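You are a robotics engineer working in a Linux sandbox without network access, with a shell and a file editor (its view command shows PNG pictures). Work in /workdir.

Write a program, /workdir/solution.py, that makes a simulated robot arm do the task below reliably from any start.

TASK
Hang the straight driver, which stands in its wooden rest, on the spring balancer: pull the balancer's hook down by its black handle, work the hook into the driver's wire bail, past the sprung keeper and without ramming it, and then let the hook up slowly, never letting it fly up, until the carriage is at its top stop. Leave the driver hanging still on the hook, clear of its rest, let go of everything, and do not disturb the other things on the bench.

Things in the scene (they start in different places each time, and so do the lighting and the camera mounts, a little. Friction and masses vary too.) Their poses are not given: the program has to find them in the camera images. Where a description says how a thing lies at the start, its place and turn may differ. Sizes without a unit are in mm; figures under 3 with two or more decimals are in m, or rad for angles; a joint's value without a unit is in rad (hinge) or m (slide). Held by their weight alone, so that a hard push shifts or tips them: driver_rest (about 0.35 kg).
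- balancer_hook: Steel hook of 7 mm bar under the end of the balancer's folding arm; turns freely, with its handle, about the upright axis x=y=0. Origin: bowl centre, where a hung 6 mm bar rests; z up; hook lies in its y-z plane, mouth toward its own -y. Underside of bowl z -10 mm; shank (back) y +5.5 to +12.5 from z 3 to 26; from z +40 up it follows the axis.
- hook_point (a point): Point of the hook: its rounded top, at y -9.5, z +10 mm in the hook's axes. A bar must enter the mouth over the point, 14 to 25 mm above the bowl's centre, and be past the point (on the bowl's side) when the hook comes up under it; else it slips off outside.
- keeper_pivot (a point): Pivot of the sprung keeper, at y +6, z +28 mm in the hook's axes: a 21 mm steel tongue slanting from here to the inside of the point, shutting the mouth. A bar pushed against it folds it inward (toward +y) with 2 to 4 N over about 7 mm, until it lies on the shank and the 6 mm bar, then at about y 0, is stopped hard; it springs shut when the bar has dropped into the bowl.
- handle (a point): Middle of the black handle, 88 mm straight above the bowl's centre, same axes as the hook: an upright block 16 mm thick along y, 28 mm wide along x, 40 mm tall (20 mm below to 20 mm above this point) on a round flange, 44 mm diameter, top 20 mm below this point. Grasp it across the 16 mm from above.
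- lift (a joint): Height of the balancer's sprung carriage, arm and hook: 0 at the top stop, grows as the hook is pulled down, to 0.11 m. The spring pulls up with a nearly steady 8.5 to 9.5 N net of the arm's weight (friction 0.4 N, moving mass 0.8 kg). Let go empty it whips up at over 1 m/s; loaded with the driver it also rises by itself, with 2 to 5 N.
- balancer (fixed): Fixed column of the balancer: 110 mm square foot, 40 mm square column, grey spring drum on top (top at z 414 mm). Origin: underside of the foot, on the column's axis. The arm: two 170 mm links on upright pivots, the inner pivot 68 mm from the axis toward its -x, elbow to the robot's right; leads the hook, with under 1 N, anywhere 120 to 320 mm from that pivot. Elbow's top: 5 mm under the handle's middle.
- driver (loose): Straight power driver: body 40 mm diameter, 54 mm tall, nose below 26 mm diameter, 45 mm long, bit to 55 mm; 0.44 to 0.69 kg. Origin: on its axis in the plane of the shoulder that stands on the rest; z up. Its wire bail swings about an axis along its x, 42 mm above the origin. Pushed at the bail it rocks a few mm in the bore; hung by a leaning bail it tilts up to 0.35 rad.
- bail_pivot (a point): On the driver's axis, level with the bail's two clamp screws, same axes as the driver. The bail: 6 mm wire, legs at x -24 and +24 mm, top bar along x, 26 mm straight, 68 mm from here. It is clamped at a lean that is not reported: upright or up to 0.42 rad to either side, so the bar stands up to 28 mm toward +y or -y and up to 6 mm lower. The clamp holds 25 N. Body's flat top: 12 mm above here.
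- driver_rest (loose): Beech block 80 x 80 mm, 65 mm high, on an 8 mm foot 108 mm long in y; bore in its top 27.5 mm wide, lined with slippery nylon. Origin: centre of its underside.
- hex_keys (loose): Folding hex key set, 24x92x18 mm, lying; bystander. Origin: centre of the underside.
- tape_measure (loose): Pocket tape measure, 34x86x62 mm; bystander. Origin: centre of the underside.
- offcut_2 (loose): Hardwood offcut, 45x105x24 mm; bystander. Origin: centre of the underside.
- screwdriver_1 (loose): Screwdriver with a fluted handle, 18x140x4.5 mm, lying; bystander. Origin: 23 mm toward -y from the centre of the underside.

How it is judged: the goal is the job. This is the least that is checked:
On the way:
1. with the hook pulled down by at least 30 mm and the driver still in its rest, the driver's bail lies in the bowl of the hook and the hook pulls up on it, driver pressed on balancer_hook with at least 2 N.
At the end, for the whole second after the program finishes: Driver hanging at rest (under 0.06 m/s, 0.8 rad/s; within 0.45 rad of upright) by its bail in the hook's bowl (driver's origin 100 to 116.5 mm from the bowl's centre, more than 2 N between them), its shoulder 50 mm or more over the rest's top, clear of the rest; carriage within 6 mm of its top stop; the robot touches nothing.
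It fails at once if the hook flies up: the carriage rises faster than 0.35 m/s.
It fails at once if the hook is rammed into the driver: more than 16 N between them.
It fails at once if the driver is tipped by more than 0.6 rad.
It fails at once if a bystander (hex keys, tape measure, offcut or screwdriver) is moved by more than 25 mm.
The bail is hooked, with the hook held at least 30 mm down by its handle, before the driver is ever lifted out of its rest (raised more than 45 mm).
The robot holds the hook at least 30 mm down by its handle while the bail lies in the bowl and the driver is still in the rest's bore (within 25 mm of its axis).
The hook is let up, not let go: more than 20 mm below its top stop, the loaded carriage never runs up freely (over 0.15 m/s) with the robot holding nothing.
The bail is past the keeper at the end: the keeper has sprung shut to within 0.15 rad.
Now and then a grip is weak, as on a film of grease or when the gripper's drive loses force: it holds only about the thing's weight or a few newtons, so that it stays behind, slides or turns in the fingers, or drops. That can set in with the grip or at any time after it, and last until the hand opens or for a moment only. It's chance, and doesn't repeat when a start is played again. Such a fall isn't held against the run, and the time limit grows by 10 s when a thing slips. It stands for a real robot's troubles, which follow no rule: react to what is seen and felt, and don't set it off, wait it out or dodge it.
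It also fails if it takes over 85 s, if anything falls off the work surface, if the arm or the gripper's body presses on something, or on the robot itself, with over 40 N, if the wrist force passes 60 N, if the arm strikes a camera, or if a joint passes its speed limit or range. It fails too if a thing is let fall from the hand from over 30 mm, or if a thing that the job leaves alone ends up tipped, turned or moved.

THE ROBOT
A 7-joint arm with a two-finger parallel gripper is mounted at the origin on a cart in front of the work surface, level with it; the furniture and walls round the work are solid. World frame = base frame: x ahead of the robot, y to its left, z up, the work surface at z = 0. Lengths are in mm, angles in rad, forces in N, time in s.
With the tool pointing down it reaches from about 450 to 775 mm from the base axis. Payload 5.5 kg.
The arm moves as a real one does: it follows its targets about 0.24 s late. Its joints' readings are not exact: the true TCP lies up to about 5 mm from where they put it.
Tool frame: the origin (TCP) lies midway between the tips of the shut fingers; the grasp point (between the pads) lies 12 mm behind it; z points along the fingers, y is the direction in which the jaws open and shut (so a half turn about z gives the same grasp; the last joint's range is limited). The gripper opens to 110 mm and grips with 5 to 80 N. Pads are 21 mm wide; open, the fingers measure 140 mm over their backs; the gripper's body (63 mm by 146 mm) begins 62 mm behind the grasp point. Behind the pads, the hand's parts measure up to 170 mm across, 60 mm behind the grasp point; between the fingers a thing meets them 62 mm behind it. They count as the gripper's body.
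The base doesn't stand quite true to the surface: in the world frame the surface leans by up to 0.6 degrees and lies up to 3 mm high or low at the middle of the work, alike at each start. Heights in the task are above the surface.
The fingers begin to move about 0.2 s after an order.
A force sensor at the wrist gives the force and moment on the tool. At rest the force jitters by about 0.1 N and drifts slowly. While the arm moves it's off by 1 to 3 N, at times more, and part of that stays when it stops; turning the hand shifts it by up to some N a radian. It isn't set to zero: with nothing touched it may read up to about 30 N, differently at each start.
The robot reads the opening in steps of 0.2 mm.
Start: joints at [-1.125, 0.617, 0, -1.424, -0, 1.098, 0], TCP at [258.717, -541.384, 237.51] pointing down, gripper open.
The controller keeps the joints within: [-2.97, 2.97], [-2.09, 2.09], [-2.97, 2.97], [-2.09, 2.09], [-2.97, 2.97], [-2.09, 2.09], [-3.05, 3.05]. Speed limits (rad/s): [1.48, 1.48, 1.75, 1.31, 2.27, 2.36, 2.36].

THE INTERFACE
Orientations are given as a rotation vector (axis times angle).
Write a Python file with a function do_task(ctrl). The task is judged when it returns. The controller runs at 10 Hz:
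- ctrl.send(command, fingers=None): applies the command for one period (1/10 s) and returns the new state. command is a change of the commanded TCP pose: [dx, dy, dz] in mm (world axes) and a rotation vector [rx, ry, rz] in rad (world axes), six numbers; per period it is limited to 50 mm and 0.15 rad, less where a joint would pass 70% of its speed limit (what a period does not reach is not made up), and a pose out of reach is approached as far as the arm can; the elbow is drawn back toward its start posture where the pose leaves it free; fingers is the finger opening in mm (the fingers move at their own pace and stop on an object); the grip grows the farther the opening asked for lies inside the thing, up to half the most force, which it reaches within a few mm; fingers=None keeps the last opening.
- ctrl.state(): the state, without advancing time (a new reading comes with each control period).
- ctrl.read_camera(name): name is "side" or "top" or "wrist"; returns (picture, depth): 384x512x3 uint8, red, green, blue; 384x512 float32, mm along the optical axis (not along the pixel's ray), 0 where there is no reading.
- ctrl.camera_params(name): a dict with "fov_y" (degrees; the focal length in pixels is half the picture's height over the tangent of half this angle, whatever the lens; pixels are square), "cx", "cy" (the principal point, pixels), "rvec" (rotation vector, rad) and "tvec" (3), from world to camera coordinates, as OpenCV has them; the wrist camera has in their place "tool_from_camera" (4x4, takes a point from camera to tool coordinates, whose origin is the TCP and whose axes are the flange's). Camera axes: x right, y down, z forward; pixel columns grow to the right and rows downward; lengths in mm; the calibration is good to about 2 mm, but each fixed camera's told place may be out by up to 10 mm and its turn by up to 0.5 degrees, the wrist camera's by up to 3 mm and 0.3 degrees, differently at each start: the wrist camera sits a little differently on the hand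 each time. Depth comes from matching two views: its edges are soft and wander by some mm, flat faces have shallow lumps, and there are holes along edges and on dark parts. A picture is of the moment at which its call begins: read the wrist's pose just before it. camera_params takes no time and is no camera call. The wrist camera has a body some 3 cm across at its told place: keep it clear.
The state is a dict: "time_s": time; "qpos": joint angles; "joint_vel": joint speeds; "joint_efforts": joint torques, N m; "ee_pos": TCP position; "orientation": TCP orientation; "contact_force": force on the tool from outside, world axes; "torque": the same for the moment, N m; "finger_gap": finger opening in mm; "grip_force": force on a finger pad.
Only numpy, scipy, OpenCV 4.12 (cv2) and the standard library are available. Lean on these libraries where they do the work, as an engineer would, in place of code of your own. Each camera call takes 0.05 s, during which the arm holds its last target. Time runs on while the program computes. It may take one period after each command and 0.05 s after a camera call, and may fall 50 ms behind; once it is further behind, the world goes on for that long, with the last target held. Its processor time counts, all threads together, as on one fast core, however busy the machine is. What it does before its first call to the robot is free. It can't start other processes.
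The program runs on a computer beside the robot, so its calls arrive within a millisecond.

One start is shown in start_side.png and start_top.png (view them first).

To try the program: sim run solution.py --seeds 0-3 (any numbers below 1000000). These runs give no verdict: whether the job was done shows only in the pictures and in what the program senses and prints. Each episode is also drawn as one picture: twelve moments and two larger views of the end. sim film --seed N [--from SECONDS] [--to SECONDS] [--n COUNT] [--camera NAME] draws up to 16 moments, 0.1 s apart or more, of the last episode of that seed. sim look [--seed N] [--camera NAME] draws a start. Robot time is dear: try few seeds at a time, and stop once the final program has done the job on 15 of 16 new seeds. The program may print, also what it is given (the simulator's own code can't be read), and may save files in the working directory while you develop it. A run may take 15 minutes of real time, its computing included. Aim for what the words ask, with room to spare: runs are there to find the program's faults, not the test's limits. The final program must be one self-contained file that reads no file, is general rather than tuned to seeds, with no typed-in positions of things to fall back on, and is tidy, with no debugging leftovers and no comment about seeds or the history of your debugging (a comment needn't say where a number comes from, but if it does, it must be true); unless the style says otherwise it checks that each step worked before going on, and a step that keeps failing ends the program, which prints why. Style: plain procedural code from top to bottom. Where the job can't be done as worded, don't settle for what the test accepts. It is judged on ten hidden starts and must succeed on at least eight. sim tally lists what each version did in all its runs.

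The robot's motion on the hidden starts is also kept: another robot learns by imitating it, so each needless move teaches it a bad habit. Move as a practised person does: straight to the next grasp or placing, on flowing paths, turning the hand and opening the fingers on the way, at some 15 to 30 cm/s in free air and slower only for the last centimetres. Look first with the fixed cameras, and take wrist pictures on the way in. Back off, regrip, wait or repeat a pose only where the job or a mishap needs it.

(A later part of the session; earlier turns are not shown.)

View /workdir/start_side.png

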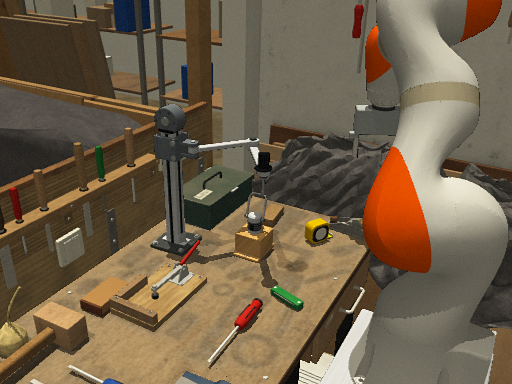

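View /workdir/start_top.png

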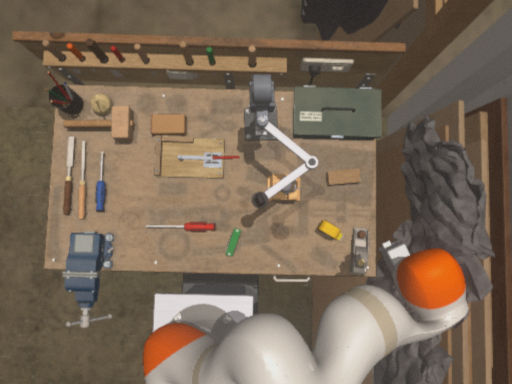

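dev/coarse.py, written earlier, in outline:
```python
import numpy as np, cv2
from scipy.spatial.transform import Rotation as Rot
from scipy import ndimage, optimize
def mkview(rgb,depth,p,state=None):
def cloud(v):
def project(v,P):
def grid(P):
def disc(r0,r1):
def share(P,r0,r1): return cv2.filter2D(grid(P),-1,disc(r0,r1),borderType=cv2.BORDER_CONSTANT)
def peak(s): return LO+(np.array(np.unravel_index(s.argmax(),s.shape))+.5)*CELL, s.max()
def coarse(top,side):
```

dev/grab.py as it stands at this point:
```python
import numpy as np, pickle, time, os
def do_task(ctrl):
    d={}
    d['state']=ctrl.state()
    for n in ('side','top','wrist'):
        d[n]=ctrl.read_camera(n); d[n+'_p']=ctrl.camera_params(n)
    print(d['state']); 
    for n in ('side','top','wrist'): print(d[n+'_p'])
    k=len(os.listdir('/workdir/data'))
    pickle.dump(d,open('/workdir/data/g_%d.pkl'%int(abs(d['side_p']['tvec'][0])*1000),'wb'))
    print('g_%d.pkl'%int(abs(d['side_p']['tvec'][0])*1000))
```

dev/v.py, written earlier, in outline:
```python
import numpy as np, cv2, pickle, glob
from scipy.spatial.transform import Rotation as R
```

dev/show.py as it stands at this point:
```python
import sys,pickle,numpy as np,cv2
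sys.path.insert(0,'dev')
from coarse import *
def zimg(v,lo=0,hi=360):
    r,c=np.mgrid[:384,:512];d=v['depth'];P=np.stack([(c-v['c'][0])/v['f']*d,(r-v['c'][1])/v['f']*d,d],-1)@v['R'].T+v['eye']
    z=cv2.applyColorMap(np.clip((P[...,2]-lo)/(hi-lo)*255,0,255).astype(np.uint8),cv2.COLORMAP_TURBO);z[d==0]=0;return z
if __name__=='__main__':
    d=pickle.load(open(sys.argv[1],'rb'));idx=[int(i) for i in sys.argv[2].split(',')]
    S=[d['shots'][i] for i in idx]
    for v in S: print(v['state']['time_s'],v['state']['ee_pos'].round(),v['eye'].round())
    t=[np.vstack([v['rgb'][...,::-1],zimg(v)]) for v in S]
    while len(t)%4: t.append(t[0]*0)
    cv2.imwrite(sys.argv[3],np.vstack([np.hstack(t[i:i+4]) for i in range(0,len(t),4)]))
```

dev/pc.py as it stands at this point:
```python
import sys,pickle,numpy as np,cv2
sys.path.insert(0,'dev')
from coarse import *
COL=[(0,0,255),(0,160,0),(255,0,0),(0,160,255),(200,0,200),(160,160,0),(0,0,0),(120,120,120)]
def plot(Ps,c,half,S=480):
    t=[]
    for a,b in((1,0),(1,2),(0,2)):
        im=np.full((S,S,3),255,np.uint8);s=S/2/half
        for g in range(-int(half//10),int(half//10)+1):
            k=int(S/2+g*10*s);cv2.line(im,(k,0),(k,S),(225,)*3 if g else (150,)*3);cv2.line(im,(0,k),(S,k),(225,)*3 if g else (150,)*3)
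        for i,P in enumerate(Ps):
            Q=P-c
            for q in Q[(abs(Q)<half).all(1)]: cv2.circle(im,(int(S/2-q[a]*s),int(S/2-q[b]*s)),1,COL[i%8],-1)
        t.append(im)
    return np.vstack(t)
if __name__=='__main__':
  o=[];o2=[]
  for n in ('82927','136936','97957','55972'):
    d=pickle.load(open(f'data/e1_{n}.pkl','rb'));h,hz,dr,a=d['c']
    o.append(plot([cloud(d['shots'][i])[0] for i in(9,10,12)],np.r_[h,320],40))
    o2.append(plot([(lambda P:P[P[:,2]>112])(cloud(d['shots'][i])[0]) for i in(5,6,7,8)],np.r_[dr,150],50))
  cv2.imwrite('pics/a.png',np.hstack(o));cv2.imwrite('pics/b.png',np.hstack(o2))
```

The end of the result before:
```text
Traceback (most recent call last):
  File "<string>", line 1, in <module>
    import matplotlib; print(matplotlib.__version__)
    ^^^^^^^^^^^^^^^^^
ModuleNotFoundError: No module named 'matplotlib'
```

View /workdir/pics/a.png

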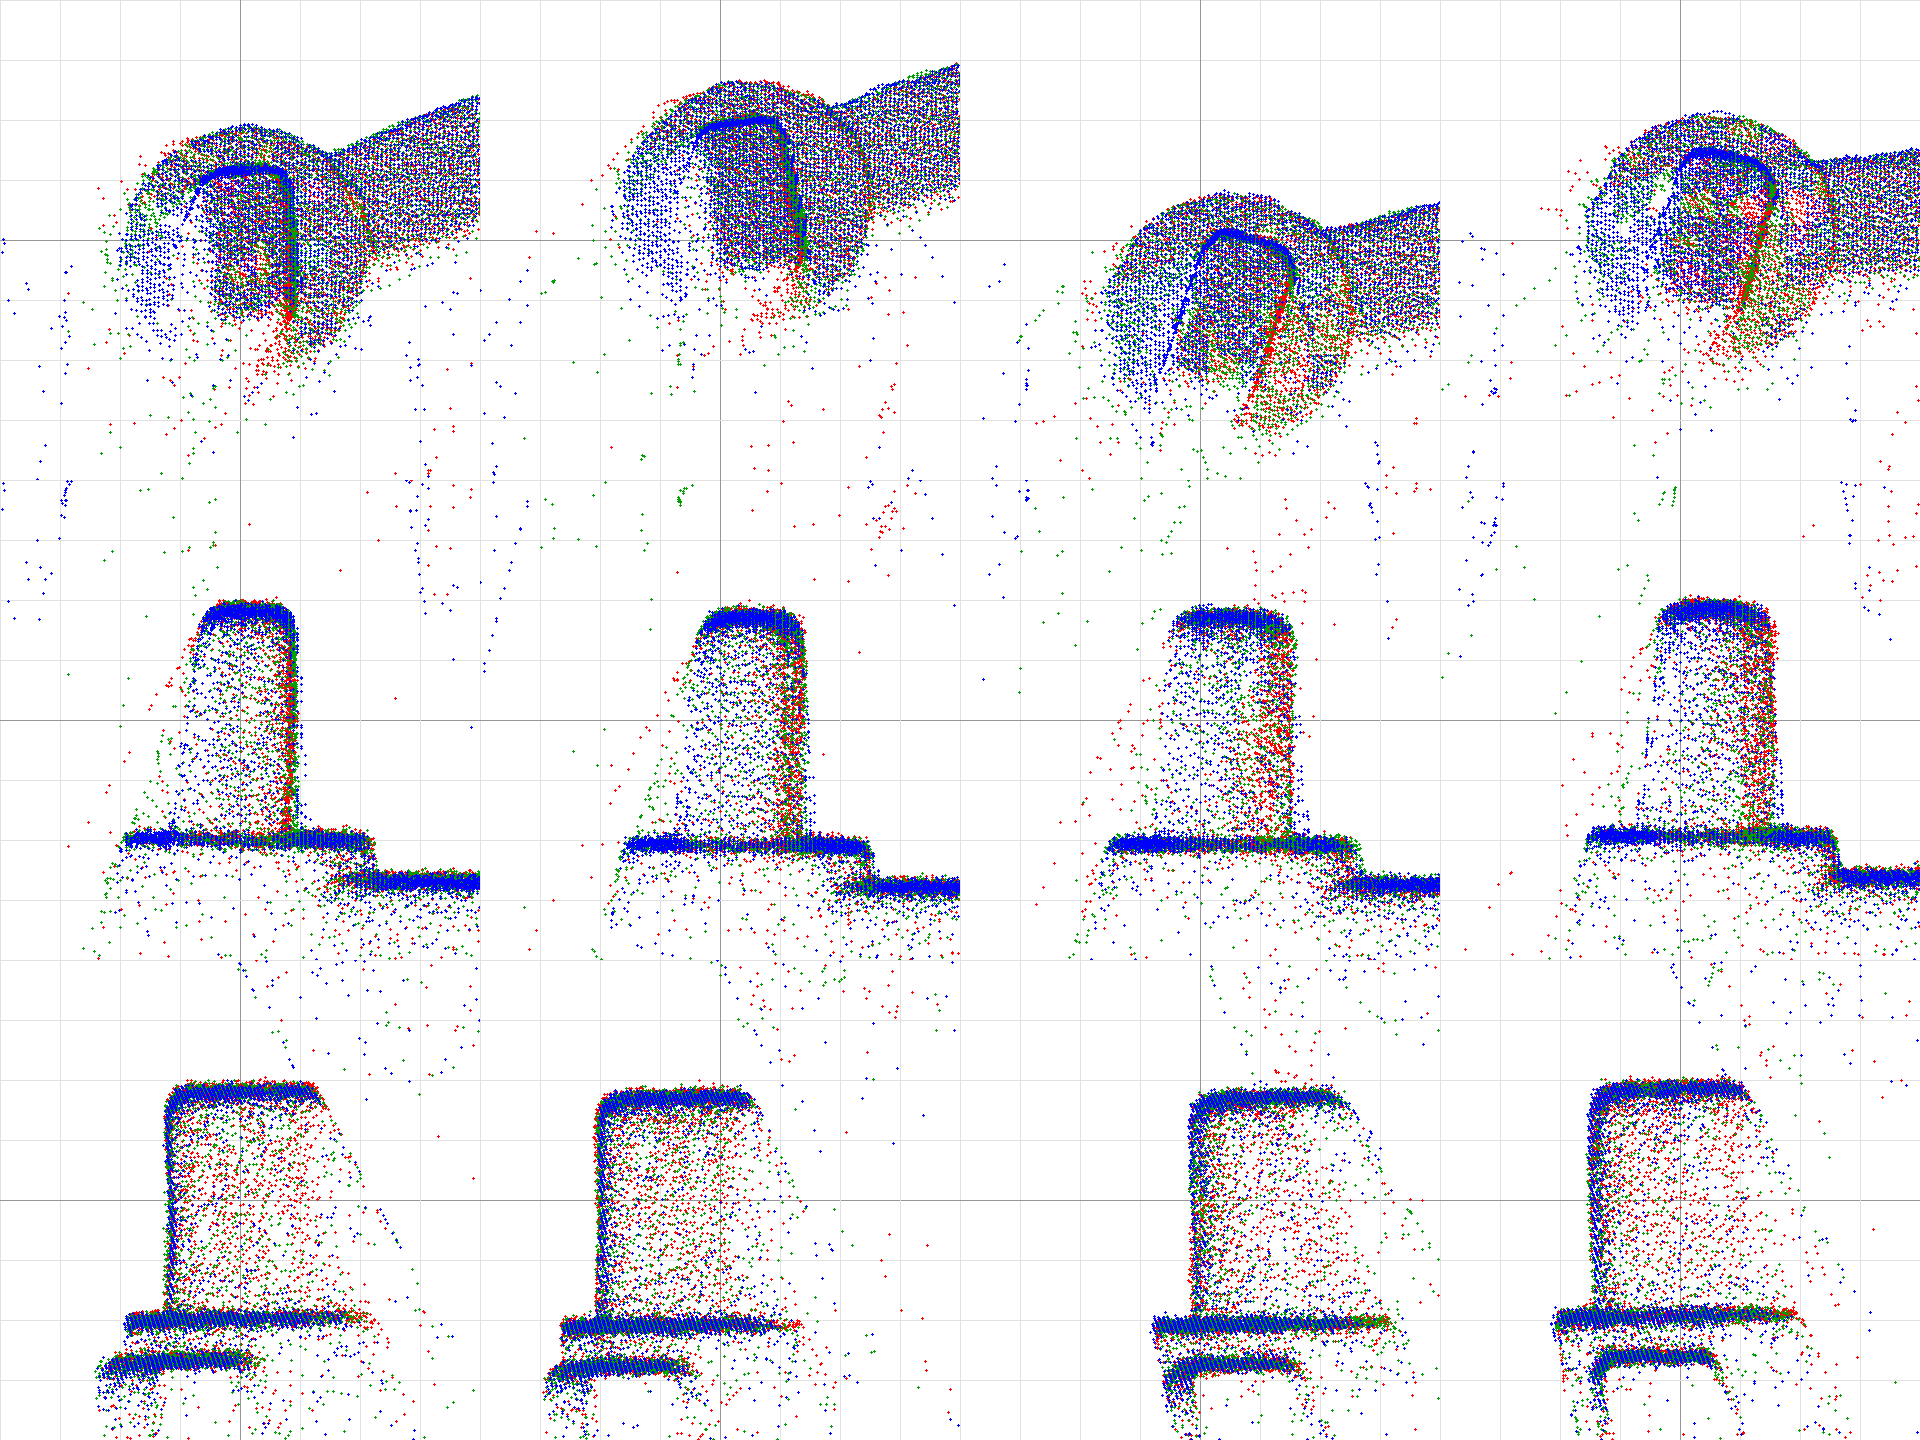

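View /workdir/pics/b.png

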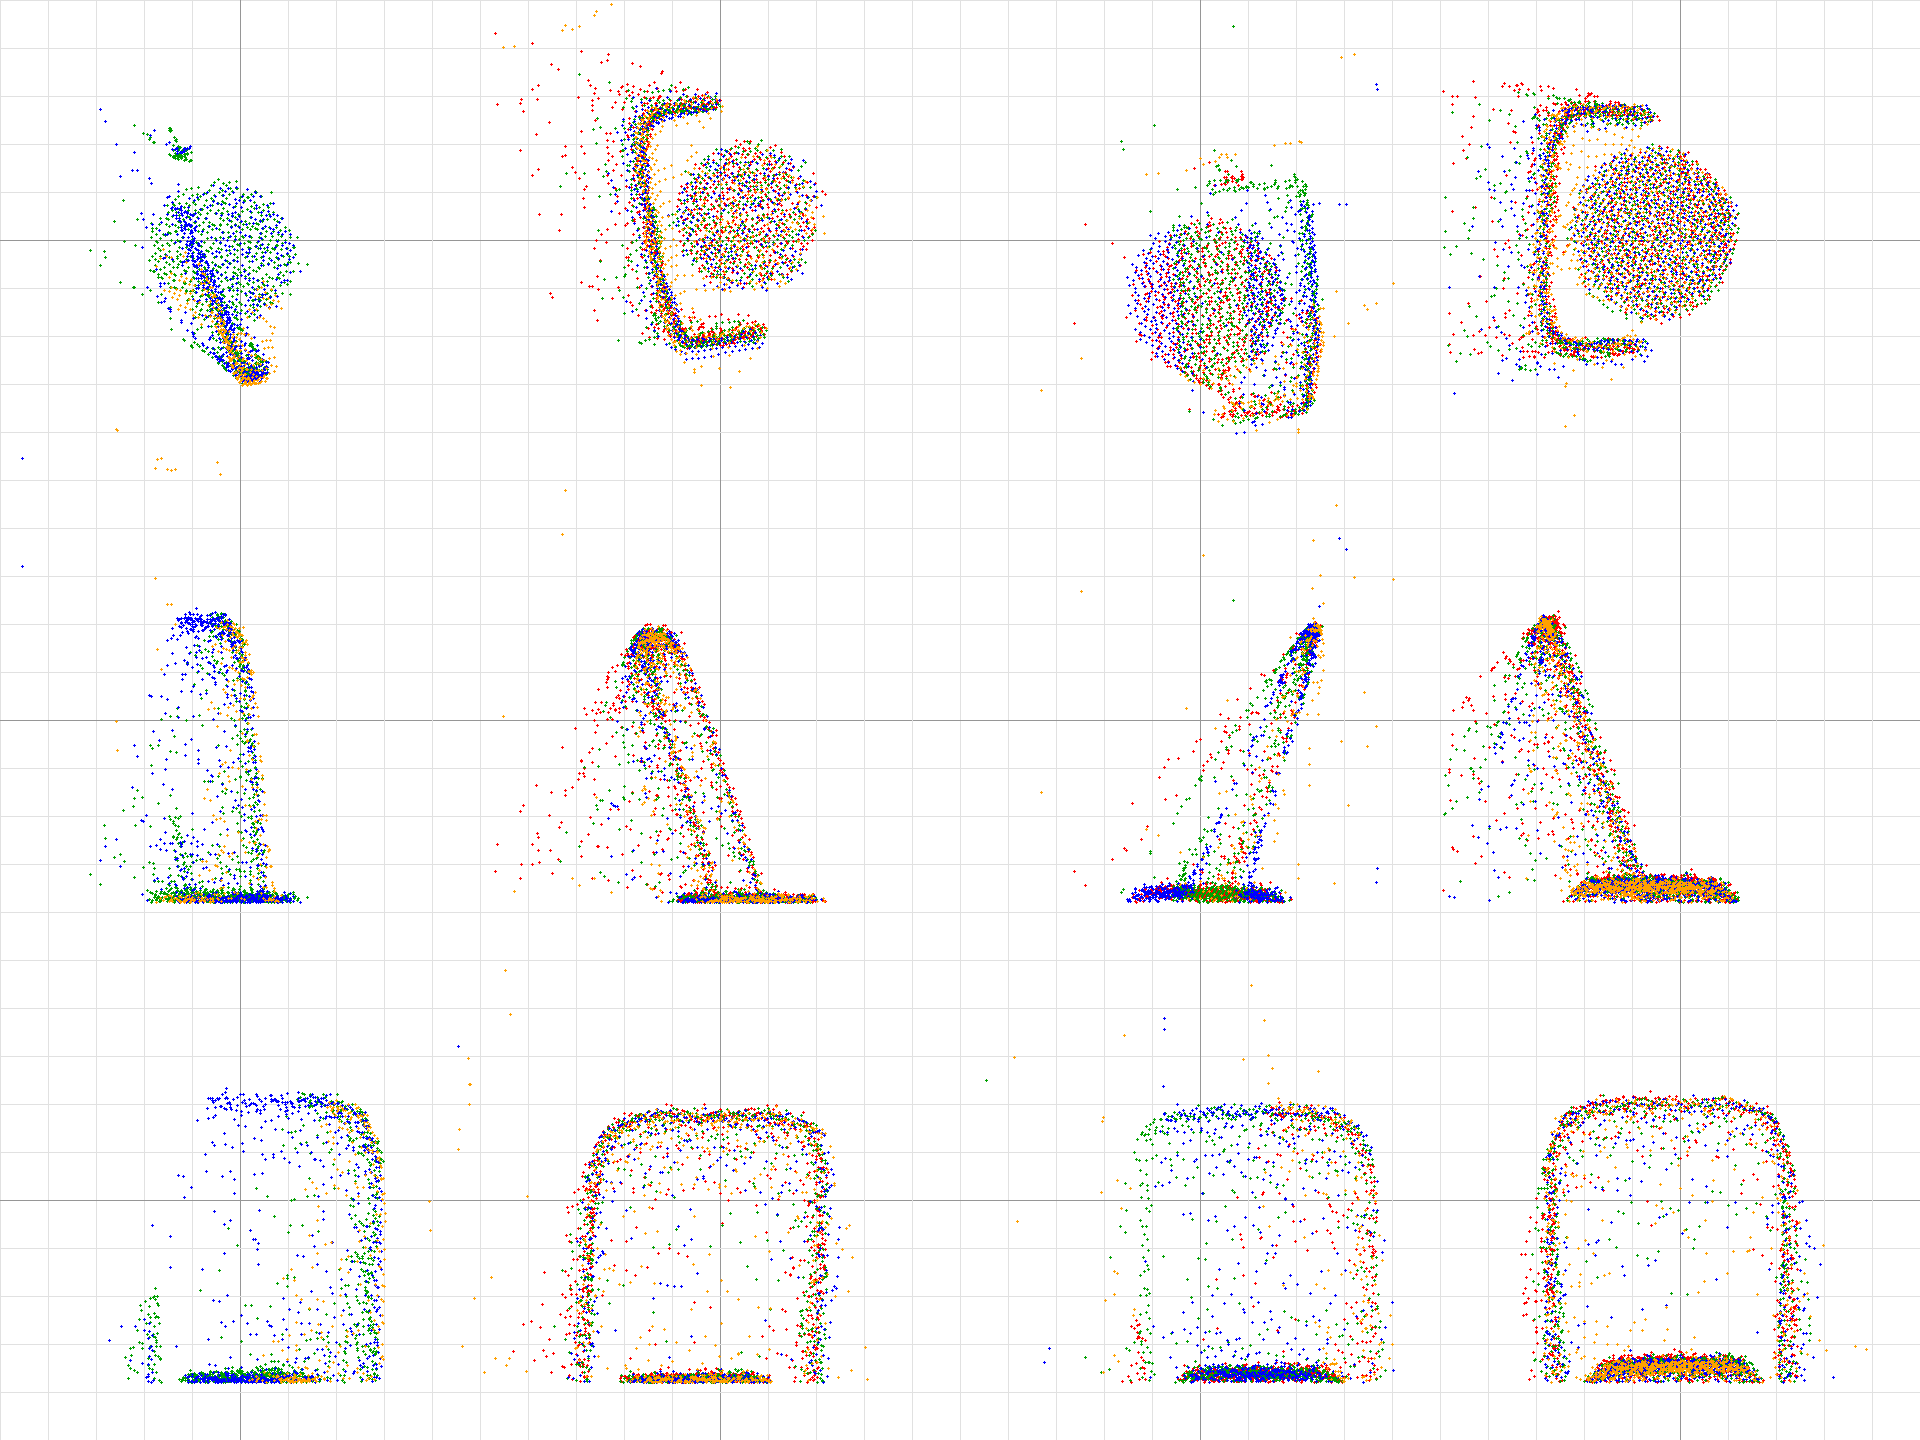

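```bash
cd /workdir; cat > dev/fit.py <<'E'
from coarse import *
def turn(P,yaw):
    c,s=np.cos(yaw),np.sin(yaw); return P@np.array([[c,s,0],[-s,c,0],[0,0,1]])
def solid(v,step=5):
    d=v['depth'];k=np.ones((3,3),np.uint8)
    hi=cv2.dilate(d,k);lo=cv2.erode(np.where(d>0,d,1e4).astype(np.float32),k)
    w=dict(v);w['depth']=np.where(hi-lo<step,d,0);return w
def fit_handle(P,xy,yaw0=None):
    P=P[(np.linalg.norm(P[:,:2]-xy,axis=1)<40)&(P[:,2]>280)&(P[:,2]<350)]
    top=P[P[:,2]>np.percentile(P[:,2],95)-4]; c=np.median(top,0)
    top=top[np.linalg.norm(top[:,:2]-c[:2],axis=1)<18]
    w,V=np.linalg.eigh(np.cov(top[:,:2].T)); yaw=np.arctan(V[1,1]/V[0,1])
    r=np.linalg.norm(P[:,:2]-c[:2],axis=1)
    fl=np.median(P[(r<20)&(abs(P[:,2]-c[2]+39)<4),2])
    B=P[(r<22)&(P[:,2]>fl+5)&(P[:,2]<c[2]-4)]
    def res(q):
        L=abs(turn(B-[q[0],q[1],0],-q[2]))[:,:2]-[14-3,8-3]
        return np.linalg.norm(np.maximum(L,0),axis=1)+np.minimum(L.max(1),0)-3
    s=optimize.least_squares(res,[c[0],c[1],yaw],loss='cauchy',f_scale=.7,x_scale=[1,1,.1])
    return c,yaw,fl,s.x,np.mean(abs(s.fun)<1),len(B)
def wire(P,q):
    L=turn(P-q[:3],-q[3]);c,s=np.cos(q[4]),np.sin(q[4])
    up=L[:,1]*s+L[:,2]*c;off=L[:,1]*c-L[:,2]*s
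    a=np.c_[abs(L[:,0])-13,up-57]
    return np.hypot(np.linalg.norm(np.maximum(a,0),axis=1)+np.minimum(a.max(1),0)-11,off)
def fit_bail(P,xy,yaw):
    P=P[(np.linalg.norm(P[:,:2]-xy,axis=1)<55)&(P[:,2]>100)&(P[:,2]<190)]
    T=P[(np.linalg.norm(P[:,:2]-xy,axis=1)<14)&(P[:,2]<125)];zt=np.median(T[:,2])
    T=P[(abs(P[:,2]-zt)<2)&(np.linalg.norm(P[:,:2]-xy,axis=1)<28)];c=T[:,:2].mean(0)
    W=P[P[:,2]>zt+8]
    q=min(([c[0],c[1],zt-12,y,l] for y in yaw+np.arange(-.6,.61,.15) for l in np.arange(-.4,.41,.1)),key=lambda q:np.minimum(wire(W[::4],np.array(q)),8).sum())
    s=optimize.least_squares(lambda q:np.r_[wire(W,q)-1.5,(q[:2]-c)*.7],q,loss='cauchy',f_scale=1.,x_scale=[1,1,1,.03,.02]);q=s.x
    bar=q[:3]+turn(np.array([0,68*np.sin(q[4]),68*np.cos(q[4])]),q[3])
    return c,zt,q,bar,len(W),np.mean(abs(s.fun)<2)
if __name__=='__main__':
  import pickle,time
  np.set_printoptions(precision=2,suppress=True,linewidth=200)
  for n in ('82927','136936','97957','55972'):
    d=pickle.load(open(f'data/e1_{n}.pkl','rb'));h,hz,dr,a=d['c'];print(n,a)
    for i in (8,9,10,11,12):
        print('  H',*fit_handle(cloud(d['shots'][i])[0],h))
    for i in range(4,13):
        P=cloud(d['shots'][i])[0];r=np.linalg.norm(P[:,:2]-dr,axis=1)
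        try: print('  B',i,'table %.1f rest %.1f'%(np.median(P[(r>70)&(r<110)&(abs(P[:,2])<10),2]),np.median(P[(r>25)&(r<38)&(abs(P[:,2]-62)<8),2])),*fit_bail(cloud(solid(d['shots'][i],12))[0],dr,a))
        except Exception as e: pass
E
python3 -W ignore dev/fit.py
```

```text
82927 0.33161255787892263
  H [425.79 -85.63 338.28] 0.13480394415984884 300.57740487833746 [424.51 -82.35   0.12] 0.8476987447698745 1195
  H [427.49 -85.13 338.1 ] 0.05996554030149804 300.26922543466844 [424.96 -82.83   0.05] 0.9307958477508651 867
  H [428.27 -84.87 337.85] 0.03319712105915717 300.0672510572382 [425.17 -83.39   0.06] 0.9278033794162827 651
  H [428.91 -84.42 337.82] 0.03998912385247209 299.98487582095 [425.18 -83.56   0.08] 0.9131313131313131 495
  H [428.77 -83.9  337.68] 0.12131690906694306 299.99996695354145 [424.94 -83.96   0.09] 0.8977777777777778 450
  B 6 table -7.0 rest 58.5 [ 566.75 -257.77] 112.69691676046824 [ 565.66 -257.22  103.75    0.32    0.11] [ 563.44 -250.42  171.37] 194 0.9591836734693877
  B 7 table -7.0 rest 58.3 [ 567.41 -260.33] 111.8141639456978 [ 563.67 -259.15  101.76    0.34    0.1 ] [ 561.28 -252.48  169.39] 194 0.9489795918367347
  B 8 table -8.2 rest 57.6 [ 557.93 -250.97] 111.57786380471902 [ 559.85 -250.53   99.85    0.32   -0.04] [ 560.78 -253.32  167.79] 50 1.0
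  B 11 table -8.0 rest 57.1 [ 563.43 -253.87] 111.06601487917737 [ 563.34 -253.89   88.4     0.56    0.12] [ 558.89 -246.74  155.88] 22 1.0
  B 12 table -8.1 rest 57.0 [ 564.14 -256.13] 110.91548029819381 [ 563.85 -255.44   98.84    0.35    0.09] [ 561.81 -249.84  166.58] 34 0.9722222222222222
136936 0.2617993877991494
  H [ 444.29 -142.98  336.89] 0.18150965374393516 299.16157424707956 [ 442.12 -140.41    0.18] 0.8852713178294573 1290
  H [ 444.15 -142.58  336.91] 0.16729889470235967 299.01629087310346 [ 442.43 -140.74    0.18] 0.9220297029702971 808
  H [ 444.77 -142.02  336.77] 0.22772017179056223 298.9336412441185 [ 442.35 -141.06    0.2 ] 0.9037037037037037 675
  H [ 444.43 -141.87  336.75] 0.1577219106431107 299.03996204839535 [ 442.02 -141.41    0.19] 0.8975791433891993 537
  H [ 444.62 -141.5   336.71] 0.161969669469636 299.06421007917766 [ 442.03 -141.6     0.17] 0.8984674329501916 522
  B 4 table -7.1 rest 58.9 [ 450.2  -356.34] 112.9258036650111 [ 451.18 -356.19  101.32    0.15    0.29] [ 448.35 -337.15  166.54] 152 0.935064935064935
  B 5 table -7.3 rest 58.6 [ 450.6  -356.23] 112.5657197510618 [ 451.91 -358.4   102.81    0.16    0.35] [ 448.33 -335.54  166.75] 242 0.9385245901639344
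  B 6 table -7.5 rest 58.4 [ 450.82 -355.64] 112.30544905849771 [ 451.34 -356.23  101.65    0.18    0.32] [ 447.52 -335.27  166.22] 219 0.9095022624434389
  B 7 table -7.6 rest 58.3 [ 450.16 -355.6 ] 111.79120298635189 [ 450.82 -356.58  101.63    0.19    0.32] [ 446.75 -335.66  166.21] 134 0.9117647058823529
  B 8 table -7.4 rest 58.1 [ 449.91 -358.36] 111.88142033548922 [ 450.12 -358.36  101.65    0.18    0.34] [ 446.21 -336.24  165.83] 130 0.9166666666666666
  B 9 table -7.0 rest 58.4 [ 450.86 -358.45] 111.33760313054208 [ 450.92 -358.51  102.76    0.17    0.35] [ 446.83 -335.36  166.57] 90 0.9239130434782609
  B 10 table -7.2 rest 58.7 [ 444.32 -356.03] 111.57614997803682 [ 445.1  -355.9   101.39    0.12    0.3 ] [ 442.63 -335.81  166.3 ] 79 0.9382716049382716
  B 11 table -7.5 rest 58.5 [ 435.9  -353.93] 112.55407032939956 [ 449.6  -354.05  101.96    0.12    0.26] [ 447.49 -336.8   167.7 ] 81 0.9397590361445783
  B 12 table -7.5 rest 58.4 [ 433.27 -356.27] 111.50517134962752 [ 450.41 -356.82  101.62    0.17    0.31] [ 447.   -336.6   166.46] 70 0.8888888888888888
97957 0.08726646259971647
  H [ 445.78 -104.56  336.58] -0.31579004296116986 298.9788121857357 [ 443.88 -101.61   -0.33] 0.8999098286744815 1109
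  H [ 446.98 -103.33  336.85] -0.46606983035034943 299.02691591312225 [ 444.15 -101.8    -0.31] 0.903899721448468 718
  H [ 446.93 -103.06  336.84] -0.36001447945399506 299.2267790390196 [ 443.91 -101.94   -0.33] 0.8541266794625719 521
  H [ 447.17 -102.94  336.92] -0.4011728570020543 299.2552843263692 [ 443.95 -102.49   -0.36] 0.8817635270541082 499
  H [ 448.1  -102.94  336.85] -0.3541242860678157 299.24639784180465 [ 444.08 -102.51   -0.33] 0.9156118143459916 474
  B 5 table -6.0 rest 59.9 [ 451.55 -202.42] 113.40774738594746 [ 451.81 -200.75  104.61    0.03   -0.32] [ 452.52 -222.36  169.08] 70 0.9583333333333334
  B 6 table -6.0 rest 59.8 [ 452.24 -204.73] 113.48599464625593 [ 451.78 -202.85  101.71    0.06   -0.29] [ 452.87 -222.24  166.88] 116 0.940677966101695
  B 7 table -5.7 rest 59.9 [ 451.76 -200.8 ] 113.59444614083878 [ 451.86 -200.76  102.71    0.02   -0.32] [ 452.19 -222.35  167.19] 93 0.9263157894736842
  B 9 table -5.8 rest 60.0 [ 459.25 -199.63] 113.50170149568689 [ 452.9  -198.66  103.74    0.01   -0.37] [ 453.24 -223.39  167.08] 44 0.9347826086956522
  B 10 table -5.7 rest 60.2 [ 452.85 -200.76] 113.87544188143187 [ 451.94 -198.34  106.02    0.04   -0.39] [ 452.91 -223.93  169.01] 71 0.9726027397260274
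  B 11 table -5.5 rest 60.3 [ 453.36 -200.96] 113.77869111763286 [ 455.3  -197.2   105.31   -0.05   -0.38] [ 453.98 -222.07  168.59] 87 0.8089887640449438
  B 12 table -5.5 rest 60.5 [ 453.14 -200.69] 113.65584839411449 [ 453.86 -200.86  103.17    0.04   -0.32] [ 454.7  -222.21  167.72] 72 0.9459459459459459
55972 -0.05235987755982989
  H [472.56 -63.9  338.53] -0.4462252490365051 300.83529252332 [472.37 -60.13  -0.26] 0.8975180144115292 1249
  H [474.04 -62.34 338.41] -0.24535800527358095 300.63041303731904 [472.67 -60.6   -0.26] 0.9236453201970444 812
  H [475.28 -61.21 338.24] -0.25056492465929936 300.586820545623 [472.74 -60.47  -0.25] 0.9178356713426854 499
  H [475.84 -61.39 338.12] -0.2799844391252833 300.51757253362825 [472.79 -60.73  -0.3 ] 0.8933649289099526 422
  H [474.74 -61.05 338.15] -0.26985330060482754 300.52852704254974 [472.78 -60.65  -0.29] 0.8805394990366089 519
  B 4 table -3.8 rest 62.4 [ 401.81 -254.41] 115.55344085396945 [ 402.37 -247.72  104.87   -0.06    0.23] [ 403.31 -232.38  171.11] 98 0.81
  B 5 table -4.0 rest 61.9 [ 401.69 -252.6 ] 115.52835413119203 [ 402.35 -250.73  105.02   -0.04    0.33] [ 403.28 -228.76  169.36] 212 0.883177570093458
  B 6 table -4.0 rest 61.5 [ 401.92 -251.86] 115.13291535038496 [ 401.19 -252.41  107.17   -0.06    0.37] [ 402.78 -227.9   170.57] 138 0.8928571428571429
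  B 7 table -4.4 rest 61.2 [ 402.34 -250.79] 115.25153744746973 [ 401.65 -250.3   104.17   -0.06    0.32] [ 402.93 -229.26  168.82] 79 0.9259259259259259
  B 8 table -4.2 rest 61.2 [ 402.24 -250.19] 115.10358359959048 [ 402.99 -250.95  104.65   -0.02    0.34] [ 403.41 -228.24  168.74] 81 0.9156626506024096
  B 9 table -3.5 rest 61.8 [ 401.92 -254.76] 115.30596248552851 [ 403.08 -254.66  105.96   -0.04    0.38] [ 403.98 -229.16  168.99] 105 0.9345794392523364
  B 10 table -4.3 rest 62.2 [ 402.68 -250.26] 115.43146922508959 [ 402.64 -250.45  104.22   -0.06    0.33] [ 403.89 -228.22  168.47] 108 0.8454545454545455
  B 11 table -4.4 rest 62.2 [ 400.15 -246.48] 115.36094328093156 [ 403.44 -246.42  103.46   -0.1     0.27] [ 405.34 -228.3   168.97] 70 0.9583333333333334
  B 12 table -4.4 rest 62.3 [ 398.89 -246.05] 115.27422075749791 [ 404.32 -247.81  103.87    0.01    0.29] [ 404.16 -228.41  169.04] 87 0.8651685393258427
```

```bash
cd /workdir; cat > dev/l1.py <<'E'
import pickle,numpy as np
np.set_printoptions(precision=2,suppress=True,linewidth=200)
d=pickle.load(open('data/e1_82927.pkl','rb'))
for s,p in d['log']: print('%.2f'%s['time_s'],p,s['ee_pos'],s['contact_force']-d['log'][0][0]['contact_force'],'%.1f'%s['finger_gap'])
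E
python3 dev/l1.py; cat > dev/grab.py <<'E'
import numpy as np, pickle
def do_task(ctrl):
    d={}
    for n in ('side','top'):
        d[n]=ctrl.read_camera(n); d[n+'_p']=ctrl.camera_params(n)
    n='g_%d.pkl'%int(abs(d['side_p']['tvec'][0])*1000)
    pickle.dump(d,open('/workdir/data/'+n,'wb')); print(n)
E
sim run dev/grab.py --seeds 6-23 | grep g_ | tr -d ' ' | tr '\n' ' ' | tee data/order.txt
```

```text
0.25 [ 259.31 -540.4   239.  ] [ 258.76 -541.3   237.58] [0. 0. 0.] 110.5
0.35 [ 261.04 -537.48  243.26] [ 259.03 -540.85  238.24] [-0.19  0.08 -0.  ] 110.5
0.45 [ 263.87 -532.62  249.95] [ 259.83 -539.44  240.31] [-0.13 -0.32 -0.26] 84.6
0.60 [ 267.79 -525.72  258.64] [ 262.19 -535.51  245.87] [-0.46 -0.24 -0.68] 51.9
0.70 [ 272.79 -516.68  268.87] [ 264.56 -531.4   251.21] [-0.93 -0.2  -0.61] 50.2
0.80 [ 278.85 -505.39  280.15] [ 268.1  -525.28  258.63] [-0.7   0.06 -0.59] 49.9
0.95 [ 285.92 -491.77  292.02] [ 274.57 -513.78  271.25] [-0.68 -0.76 -0.53] 49.9
1.05 [ 293.95 -475.81  304.04] [ 279.56 -504.51  280.17] [-0.6  -0.32 -0.36] 49.9
1.15 [ 302.84 -457.55  315.82] [ 285.95 -492.51  290.43] [-0.17 -0.39 -0.29] 49.9
1.30 [ 312.48 -437.1   327.01] [ 296.33 -472.25  305.54] [-1.42 -0.36 -0.05] 49.9
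1.40 [ 322.7  -414.69  337.36] [ 303.62 -457.36  314.92] [-0.7   0.7  -0.59] 49.9
1.50 [ 333.34 -390.58  346.65] [ 312.32 -439.41  324.73] [-0.54  0.51 -0.12] 49.9
1.65 [ 344.18 -365.14  354.75] [ 325.48 -410.97  337.93] [-0.23  0.58  0.37] 49.9
1.75 [ 355.01 -338.78  361.6 ] [ 334.12 -391.44  345.4 ] [-0.82  0.27 -0.52] 49.9
1.85 [ 365.61 -311.94  367.19] [ 343.86 -369.15  352.59] [-0.25 -0.42 -0.24] 49.9
2.00 [ 375.76 -285.1   371.56] [ 357.67 -335.67  361.47] [-0.99 -0.06  0.13] 49.9
2.10 [ 385.26 -258.74  374.81] [ 366.16 -314.01  366.01] [-1.29 -0.31  0.48] 49.9
2.20 [ 393.94 -233.3   377.05] [ 375.19 -290.49  369.97] [-1.93 -0.05  0.25] 49.9
2.35 [ 401.65 -209.19  378.43] [ 387.17 -256.9   374.33] [-0.8  -0.06 -0.35] 49.9
2.45 [ 408.31 -186.78  379.11] [ 394.02 -236.36  376.21] [-1.19  0.53 -0.12] 49.9
2.55 [ 413.86 -166.34  379.24] [ 400.81 -215.14  377.56] [-0.95  0.06  0.05] 49.9
2.70 [ 418.31 -148.07  378.98] [ 409.18 -186.38  378.67] [-1.24  0.66 -0.68] 49.9
2.80 [ 421.71 -132.11  378.45] [ 413.51 -169.77  378.85] [-0.65 -0.13 -0.59] 49.9
2.90 [ 424.15 -118.5   377.79] [ 417.42 -153.52  378.73] [-0.66 -0.17  0.29] 49.9
3.05 [ 425.77 -107.21  377.08] [ 421.73 -132.76  378.21] [-0.8  -0.17  0.23] 49.9
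3.15 [426.75 -98.17 376.4 ] [ 423.68 -121.57  377.74] [-1.14 -0.07 -0.4 ] 49.9
3.25 [427.25 -91.27 375.82] [ 425.18 -111.36  377.18] [-1.15 -0.1   0.39] 49.9
3.40 [427.45 -86.4  375.38] [426.52 -99.41 376.39] [-1.85 -0.13  0.25] 49.9
3.50 [427.5  -83.48 375.1 ] [427.   -93.61 375.95] [-1.43  0.56 -0.17] 49.9
3.60 [427.5 -82.5 375. ] [427.26 -89.11 375.58] [-1.81  0.13 -0.59] 49.9
3.75 [427.5 -82.5 375. ] [427.43 -85.03 375.23] [-1.51  0.16 -0.57] 49.9
3.85 [427.5 -82.5 375. ] [427.47 -83.76 375.11] [-1.52 -0.32  0.02] 49.9
3.95 [427.5 -82.5 375. ] [427.48 -83.11 375.05] [-1.66 -0.2  -0.07] 49.9
4.05 [427.5 -82.5 375. ] [427.49 -82.79 375.02] [-1.68 -0.17 -0.09] 49.9
4.15 [427.5 -82.5 375. ] [427.49 -82.64 375.01] [-1.8   0.05  0.09] 49.9
4.25 [427.5 -82.5 375. ] [427.5  -82.56 375.  ] [-1.55 -0.06  0.09] 49.9
g_344303.pkl g_328738.pkl g_357806.pkl g_350346.pkl g_338302.pkl g_348607.pkl g_355593.pkl g_356895.pkl g_348801.pkl g_358471.pkl g_335310.pkl g_329404.pkl g_350711.pkl g_351209.pkl g_369859.pkl g_337297.pkl g_324963.pkl g_319929.pkl
```

```bash
cd /workdir; cat > dev/v3.py <<'E'
import sys,pickle; sys.path.insert(0,'dev')
from coarse import *
from v import names
from show import zimg
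np.set_printoptions(precision=2,suppress=True,linewidth=200)
N_=[f'g_{n}.pkl' for n in names]+open('data/order.txt').read().split()
t=[]
for i,n in enumerate(N_):
    d=pickle.load(open('data/'+n,'rb'));top=mkview(*d['top'],d['top_p']);side=mkview(*d['side'],d['side_p'])
    h,sh,hz,dr,sd,a=coarse(top,side)
    P,C=cloud(top);drum=np.median(P[(P[:,2]>385)&(P[:,2]<430)&(P[:,0]>600)&(P[:,0]<800)&(abs(P[:,1])<300)],0)
    print(i,h,'%.2f'%sh,dr,'%.2f'%sd,'%.2f'%a,drum,'piv dist %.0f'%np.linalg.norm(dr-drum[:2]+[68,0]),dr-h)
    u,v=project(side,np.r_[h,285]).astype(int)
    c=cv2.resize(side['rgb'][v-35:v+35,u-20:u+20,::-1],None,fx=6,fy=6,interpolation=cv2.INTER_CUBIC)
    cv2.putText(c,str(i),(5,25),0,.8,(0,255,255),2);t.append(c)
cv2.imwrite('pics/a.png',np.vstack([np.hstack(t[i:i+8]) for i in range(0,24,8)]))
E
python3 dev/v3.py
```

View /workdir/pics/a.png

```text
0 [430.5 -79.5] 0.75 [ 571.5 -259.5] 1.08 0.23 [ 690.05 -155.48  405.04] piv dist 116 [ 141. -180.]
1 [ 439.5 -133.5] 0.72 [ 448.5 -352.5] 1.27 0.26 [ 672.33 -158.57  401.48] piv dist 249 [   9. -219.]
2 [457.5 -97.5] 0.79 [ 463.5 -199.5] 1.32 -0.02 [ 697.59 -181.78  405.5 ] piv dist 167 [   6. -102.]
3 [472.5 -55.5] 0.59 [ 400.5 -256.5] 1.34 -0.05 [ 697.26 -142.33  404.97] piv dist 256 [ -72. -201.]
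4 [508.5  -7.5] 0.67 [ 430.5 -277.5] 1.41 0.31 [724.64 -94.97 396.08] piv dist 291 [ -78. -270.]
5 [484.5 -40.5] 0.62 [ 418.5 -241.5] 1.51 0.16 [ 695.03 -145.22  395.32] piv dist 230 [ -66. -201.]
6 [ 457.5 -145.5] 0.54 [ 457.5 -241.5] 1.26 -0.40 [ 707.44 -181.85  407.44] piv dist 191 [  0. -96.]
7 [454.5 -94.5] 0.73 [ 496.5 -214.5] 1.05 -0.16 [ 699.02 -186.67  408.27] piv dist 137 [  42. -120.]
8 [ 394.5 -169.5] 0.51 [ 415.5 -367.5] 1.23 -0.35 [ 629.85 -167.52  409.49] piv dist 248 [  21. -198.]
9 [ 460.5 -178.5] 0.61 [ 508.5 -313.5] 1.33 0.05 [ 729.46 -179.43  404.34] piv dist 203 [  48. -135.]
10 [505.5 -67.5] 0.59 [ 526.5 -169.5] 0.94 0.23 [ 704.98 -169.29  405.5 ] piv dist 110 [  21. -102.]
11 [424.5 -52.5] 0.68 [ 343.5 -271.5] 0.76 0.02 [ 658.74 -174.15  403.01] piv dist 266 [ -81. -219.]
12 [460.5 -40.5] 0.66 [ 397.5 -283.5] 1.41 -0.47 [ 662.06 -136.9   403.23] piv dist 245 [ -63. -243.]
13 [469.5 -37.5] 0.46 [ 391.5 -307.5] 1.34 -0.16 [ 721.41 -142.41  409.87] piv dist 310 [ -78. -270.]
14 [ 439.5 -130.5] 0.58 [ 451.5 -205.5] 1.45 0.10 [ 679.93 -135.32  407.36] piv dist 175 [ 12. -75.]
15 [493.5 -67.5] 0.53 [ 436.5 -247.5] 1.51 0.26 [ 696.24 -164.08  406.13] piv dist 209 [ -57. -180.]
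16 [ 436.5 -124.5] 0.70 [ 433.5 -220.5] 1.17 -0.37 [ 638.   -194.28  405.27] piv dist 139 [ -3. -96.]
17 [427.5 -55.5] 0.63 [ 475.5 -241.5] 1.12 -0.26 [ 642.32 -142.19  403.9 ] piv dist 140 [  48. -186.]
18 [ 415.5 -103.5] 0.74 [ 400.5 -199.5] 1.41 -0.14 [ 659.62 -163.48  397.62] piv dist 194 [-15. -96.]
19 [469.5 -37.5] 0.50 [ 568.5 -190.5] 1.11 0.40 [ 698.7  -138.84  401.74] piv dist 81 [  99. -153.]
20 [ 433.5 -109.5] 0.76 [ 517.5 -235.5] 0.94 0.12 [ 635.17 -174.04  414.91] piv dist 79 [  84. -126.]
21 [427.5 -85.5] 0.47 [ 439.5 -154.5] 1.34 -0.17 [ 697.24 -157.28  415.52] piv dist 190 [ 12. -69.]
22 [ 430.5 -106.5] 0.60 [ 526.5 -424.5] 1.13 0.07 [ 689.59 -138.27  409.68] piv dist 302 [  96. -318.]
23 [436.5 -82.5] 0.64 [ 529.5 -253.5] 0.90 -0.10 [ 688.37 -161.46  403.93] piv dist 129 [  93. -171.]
```

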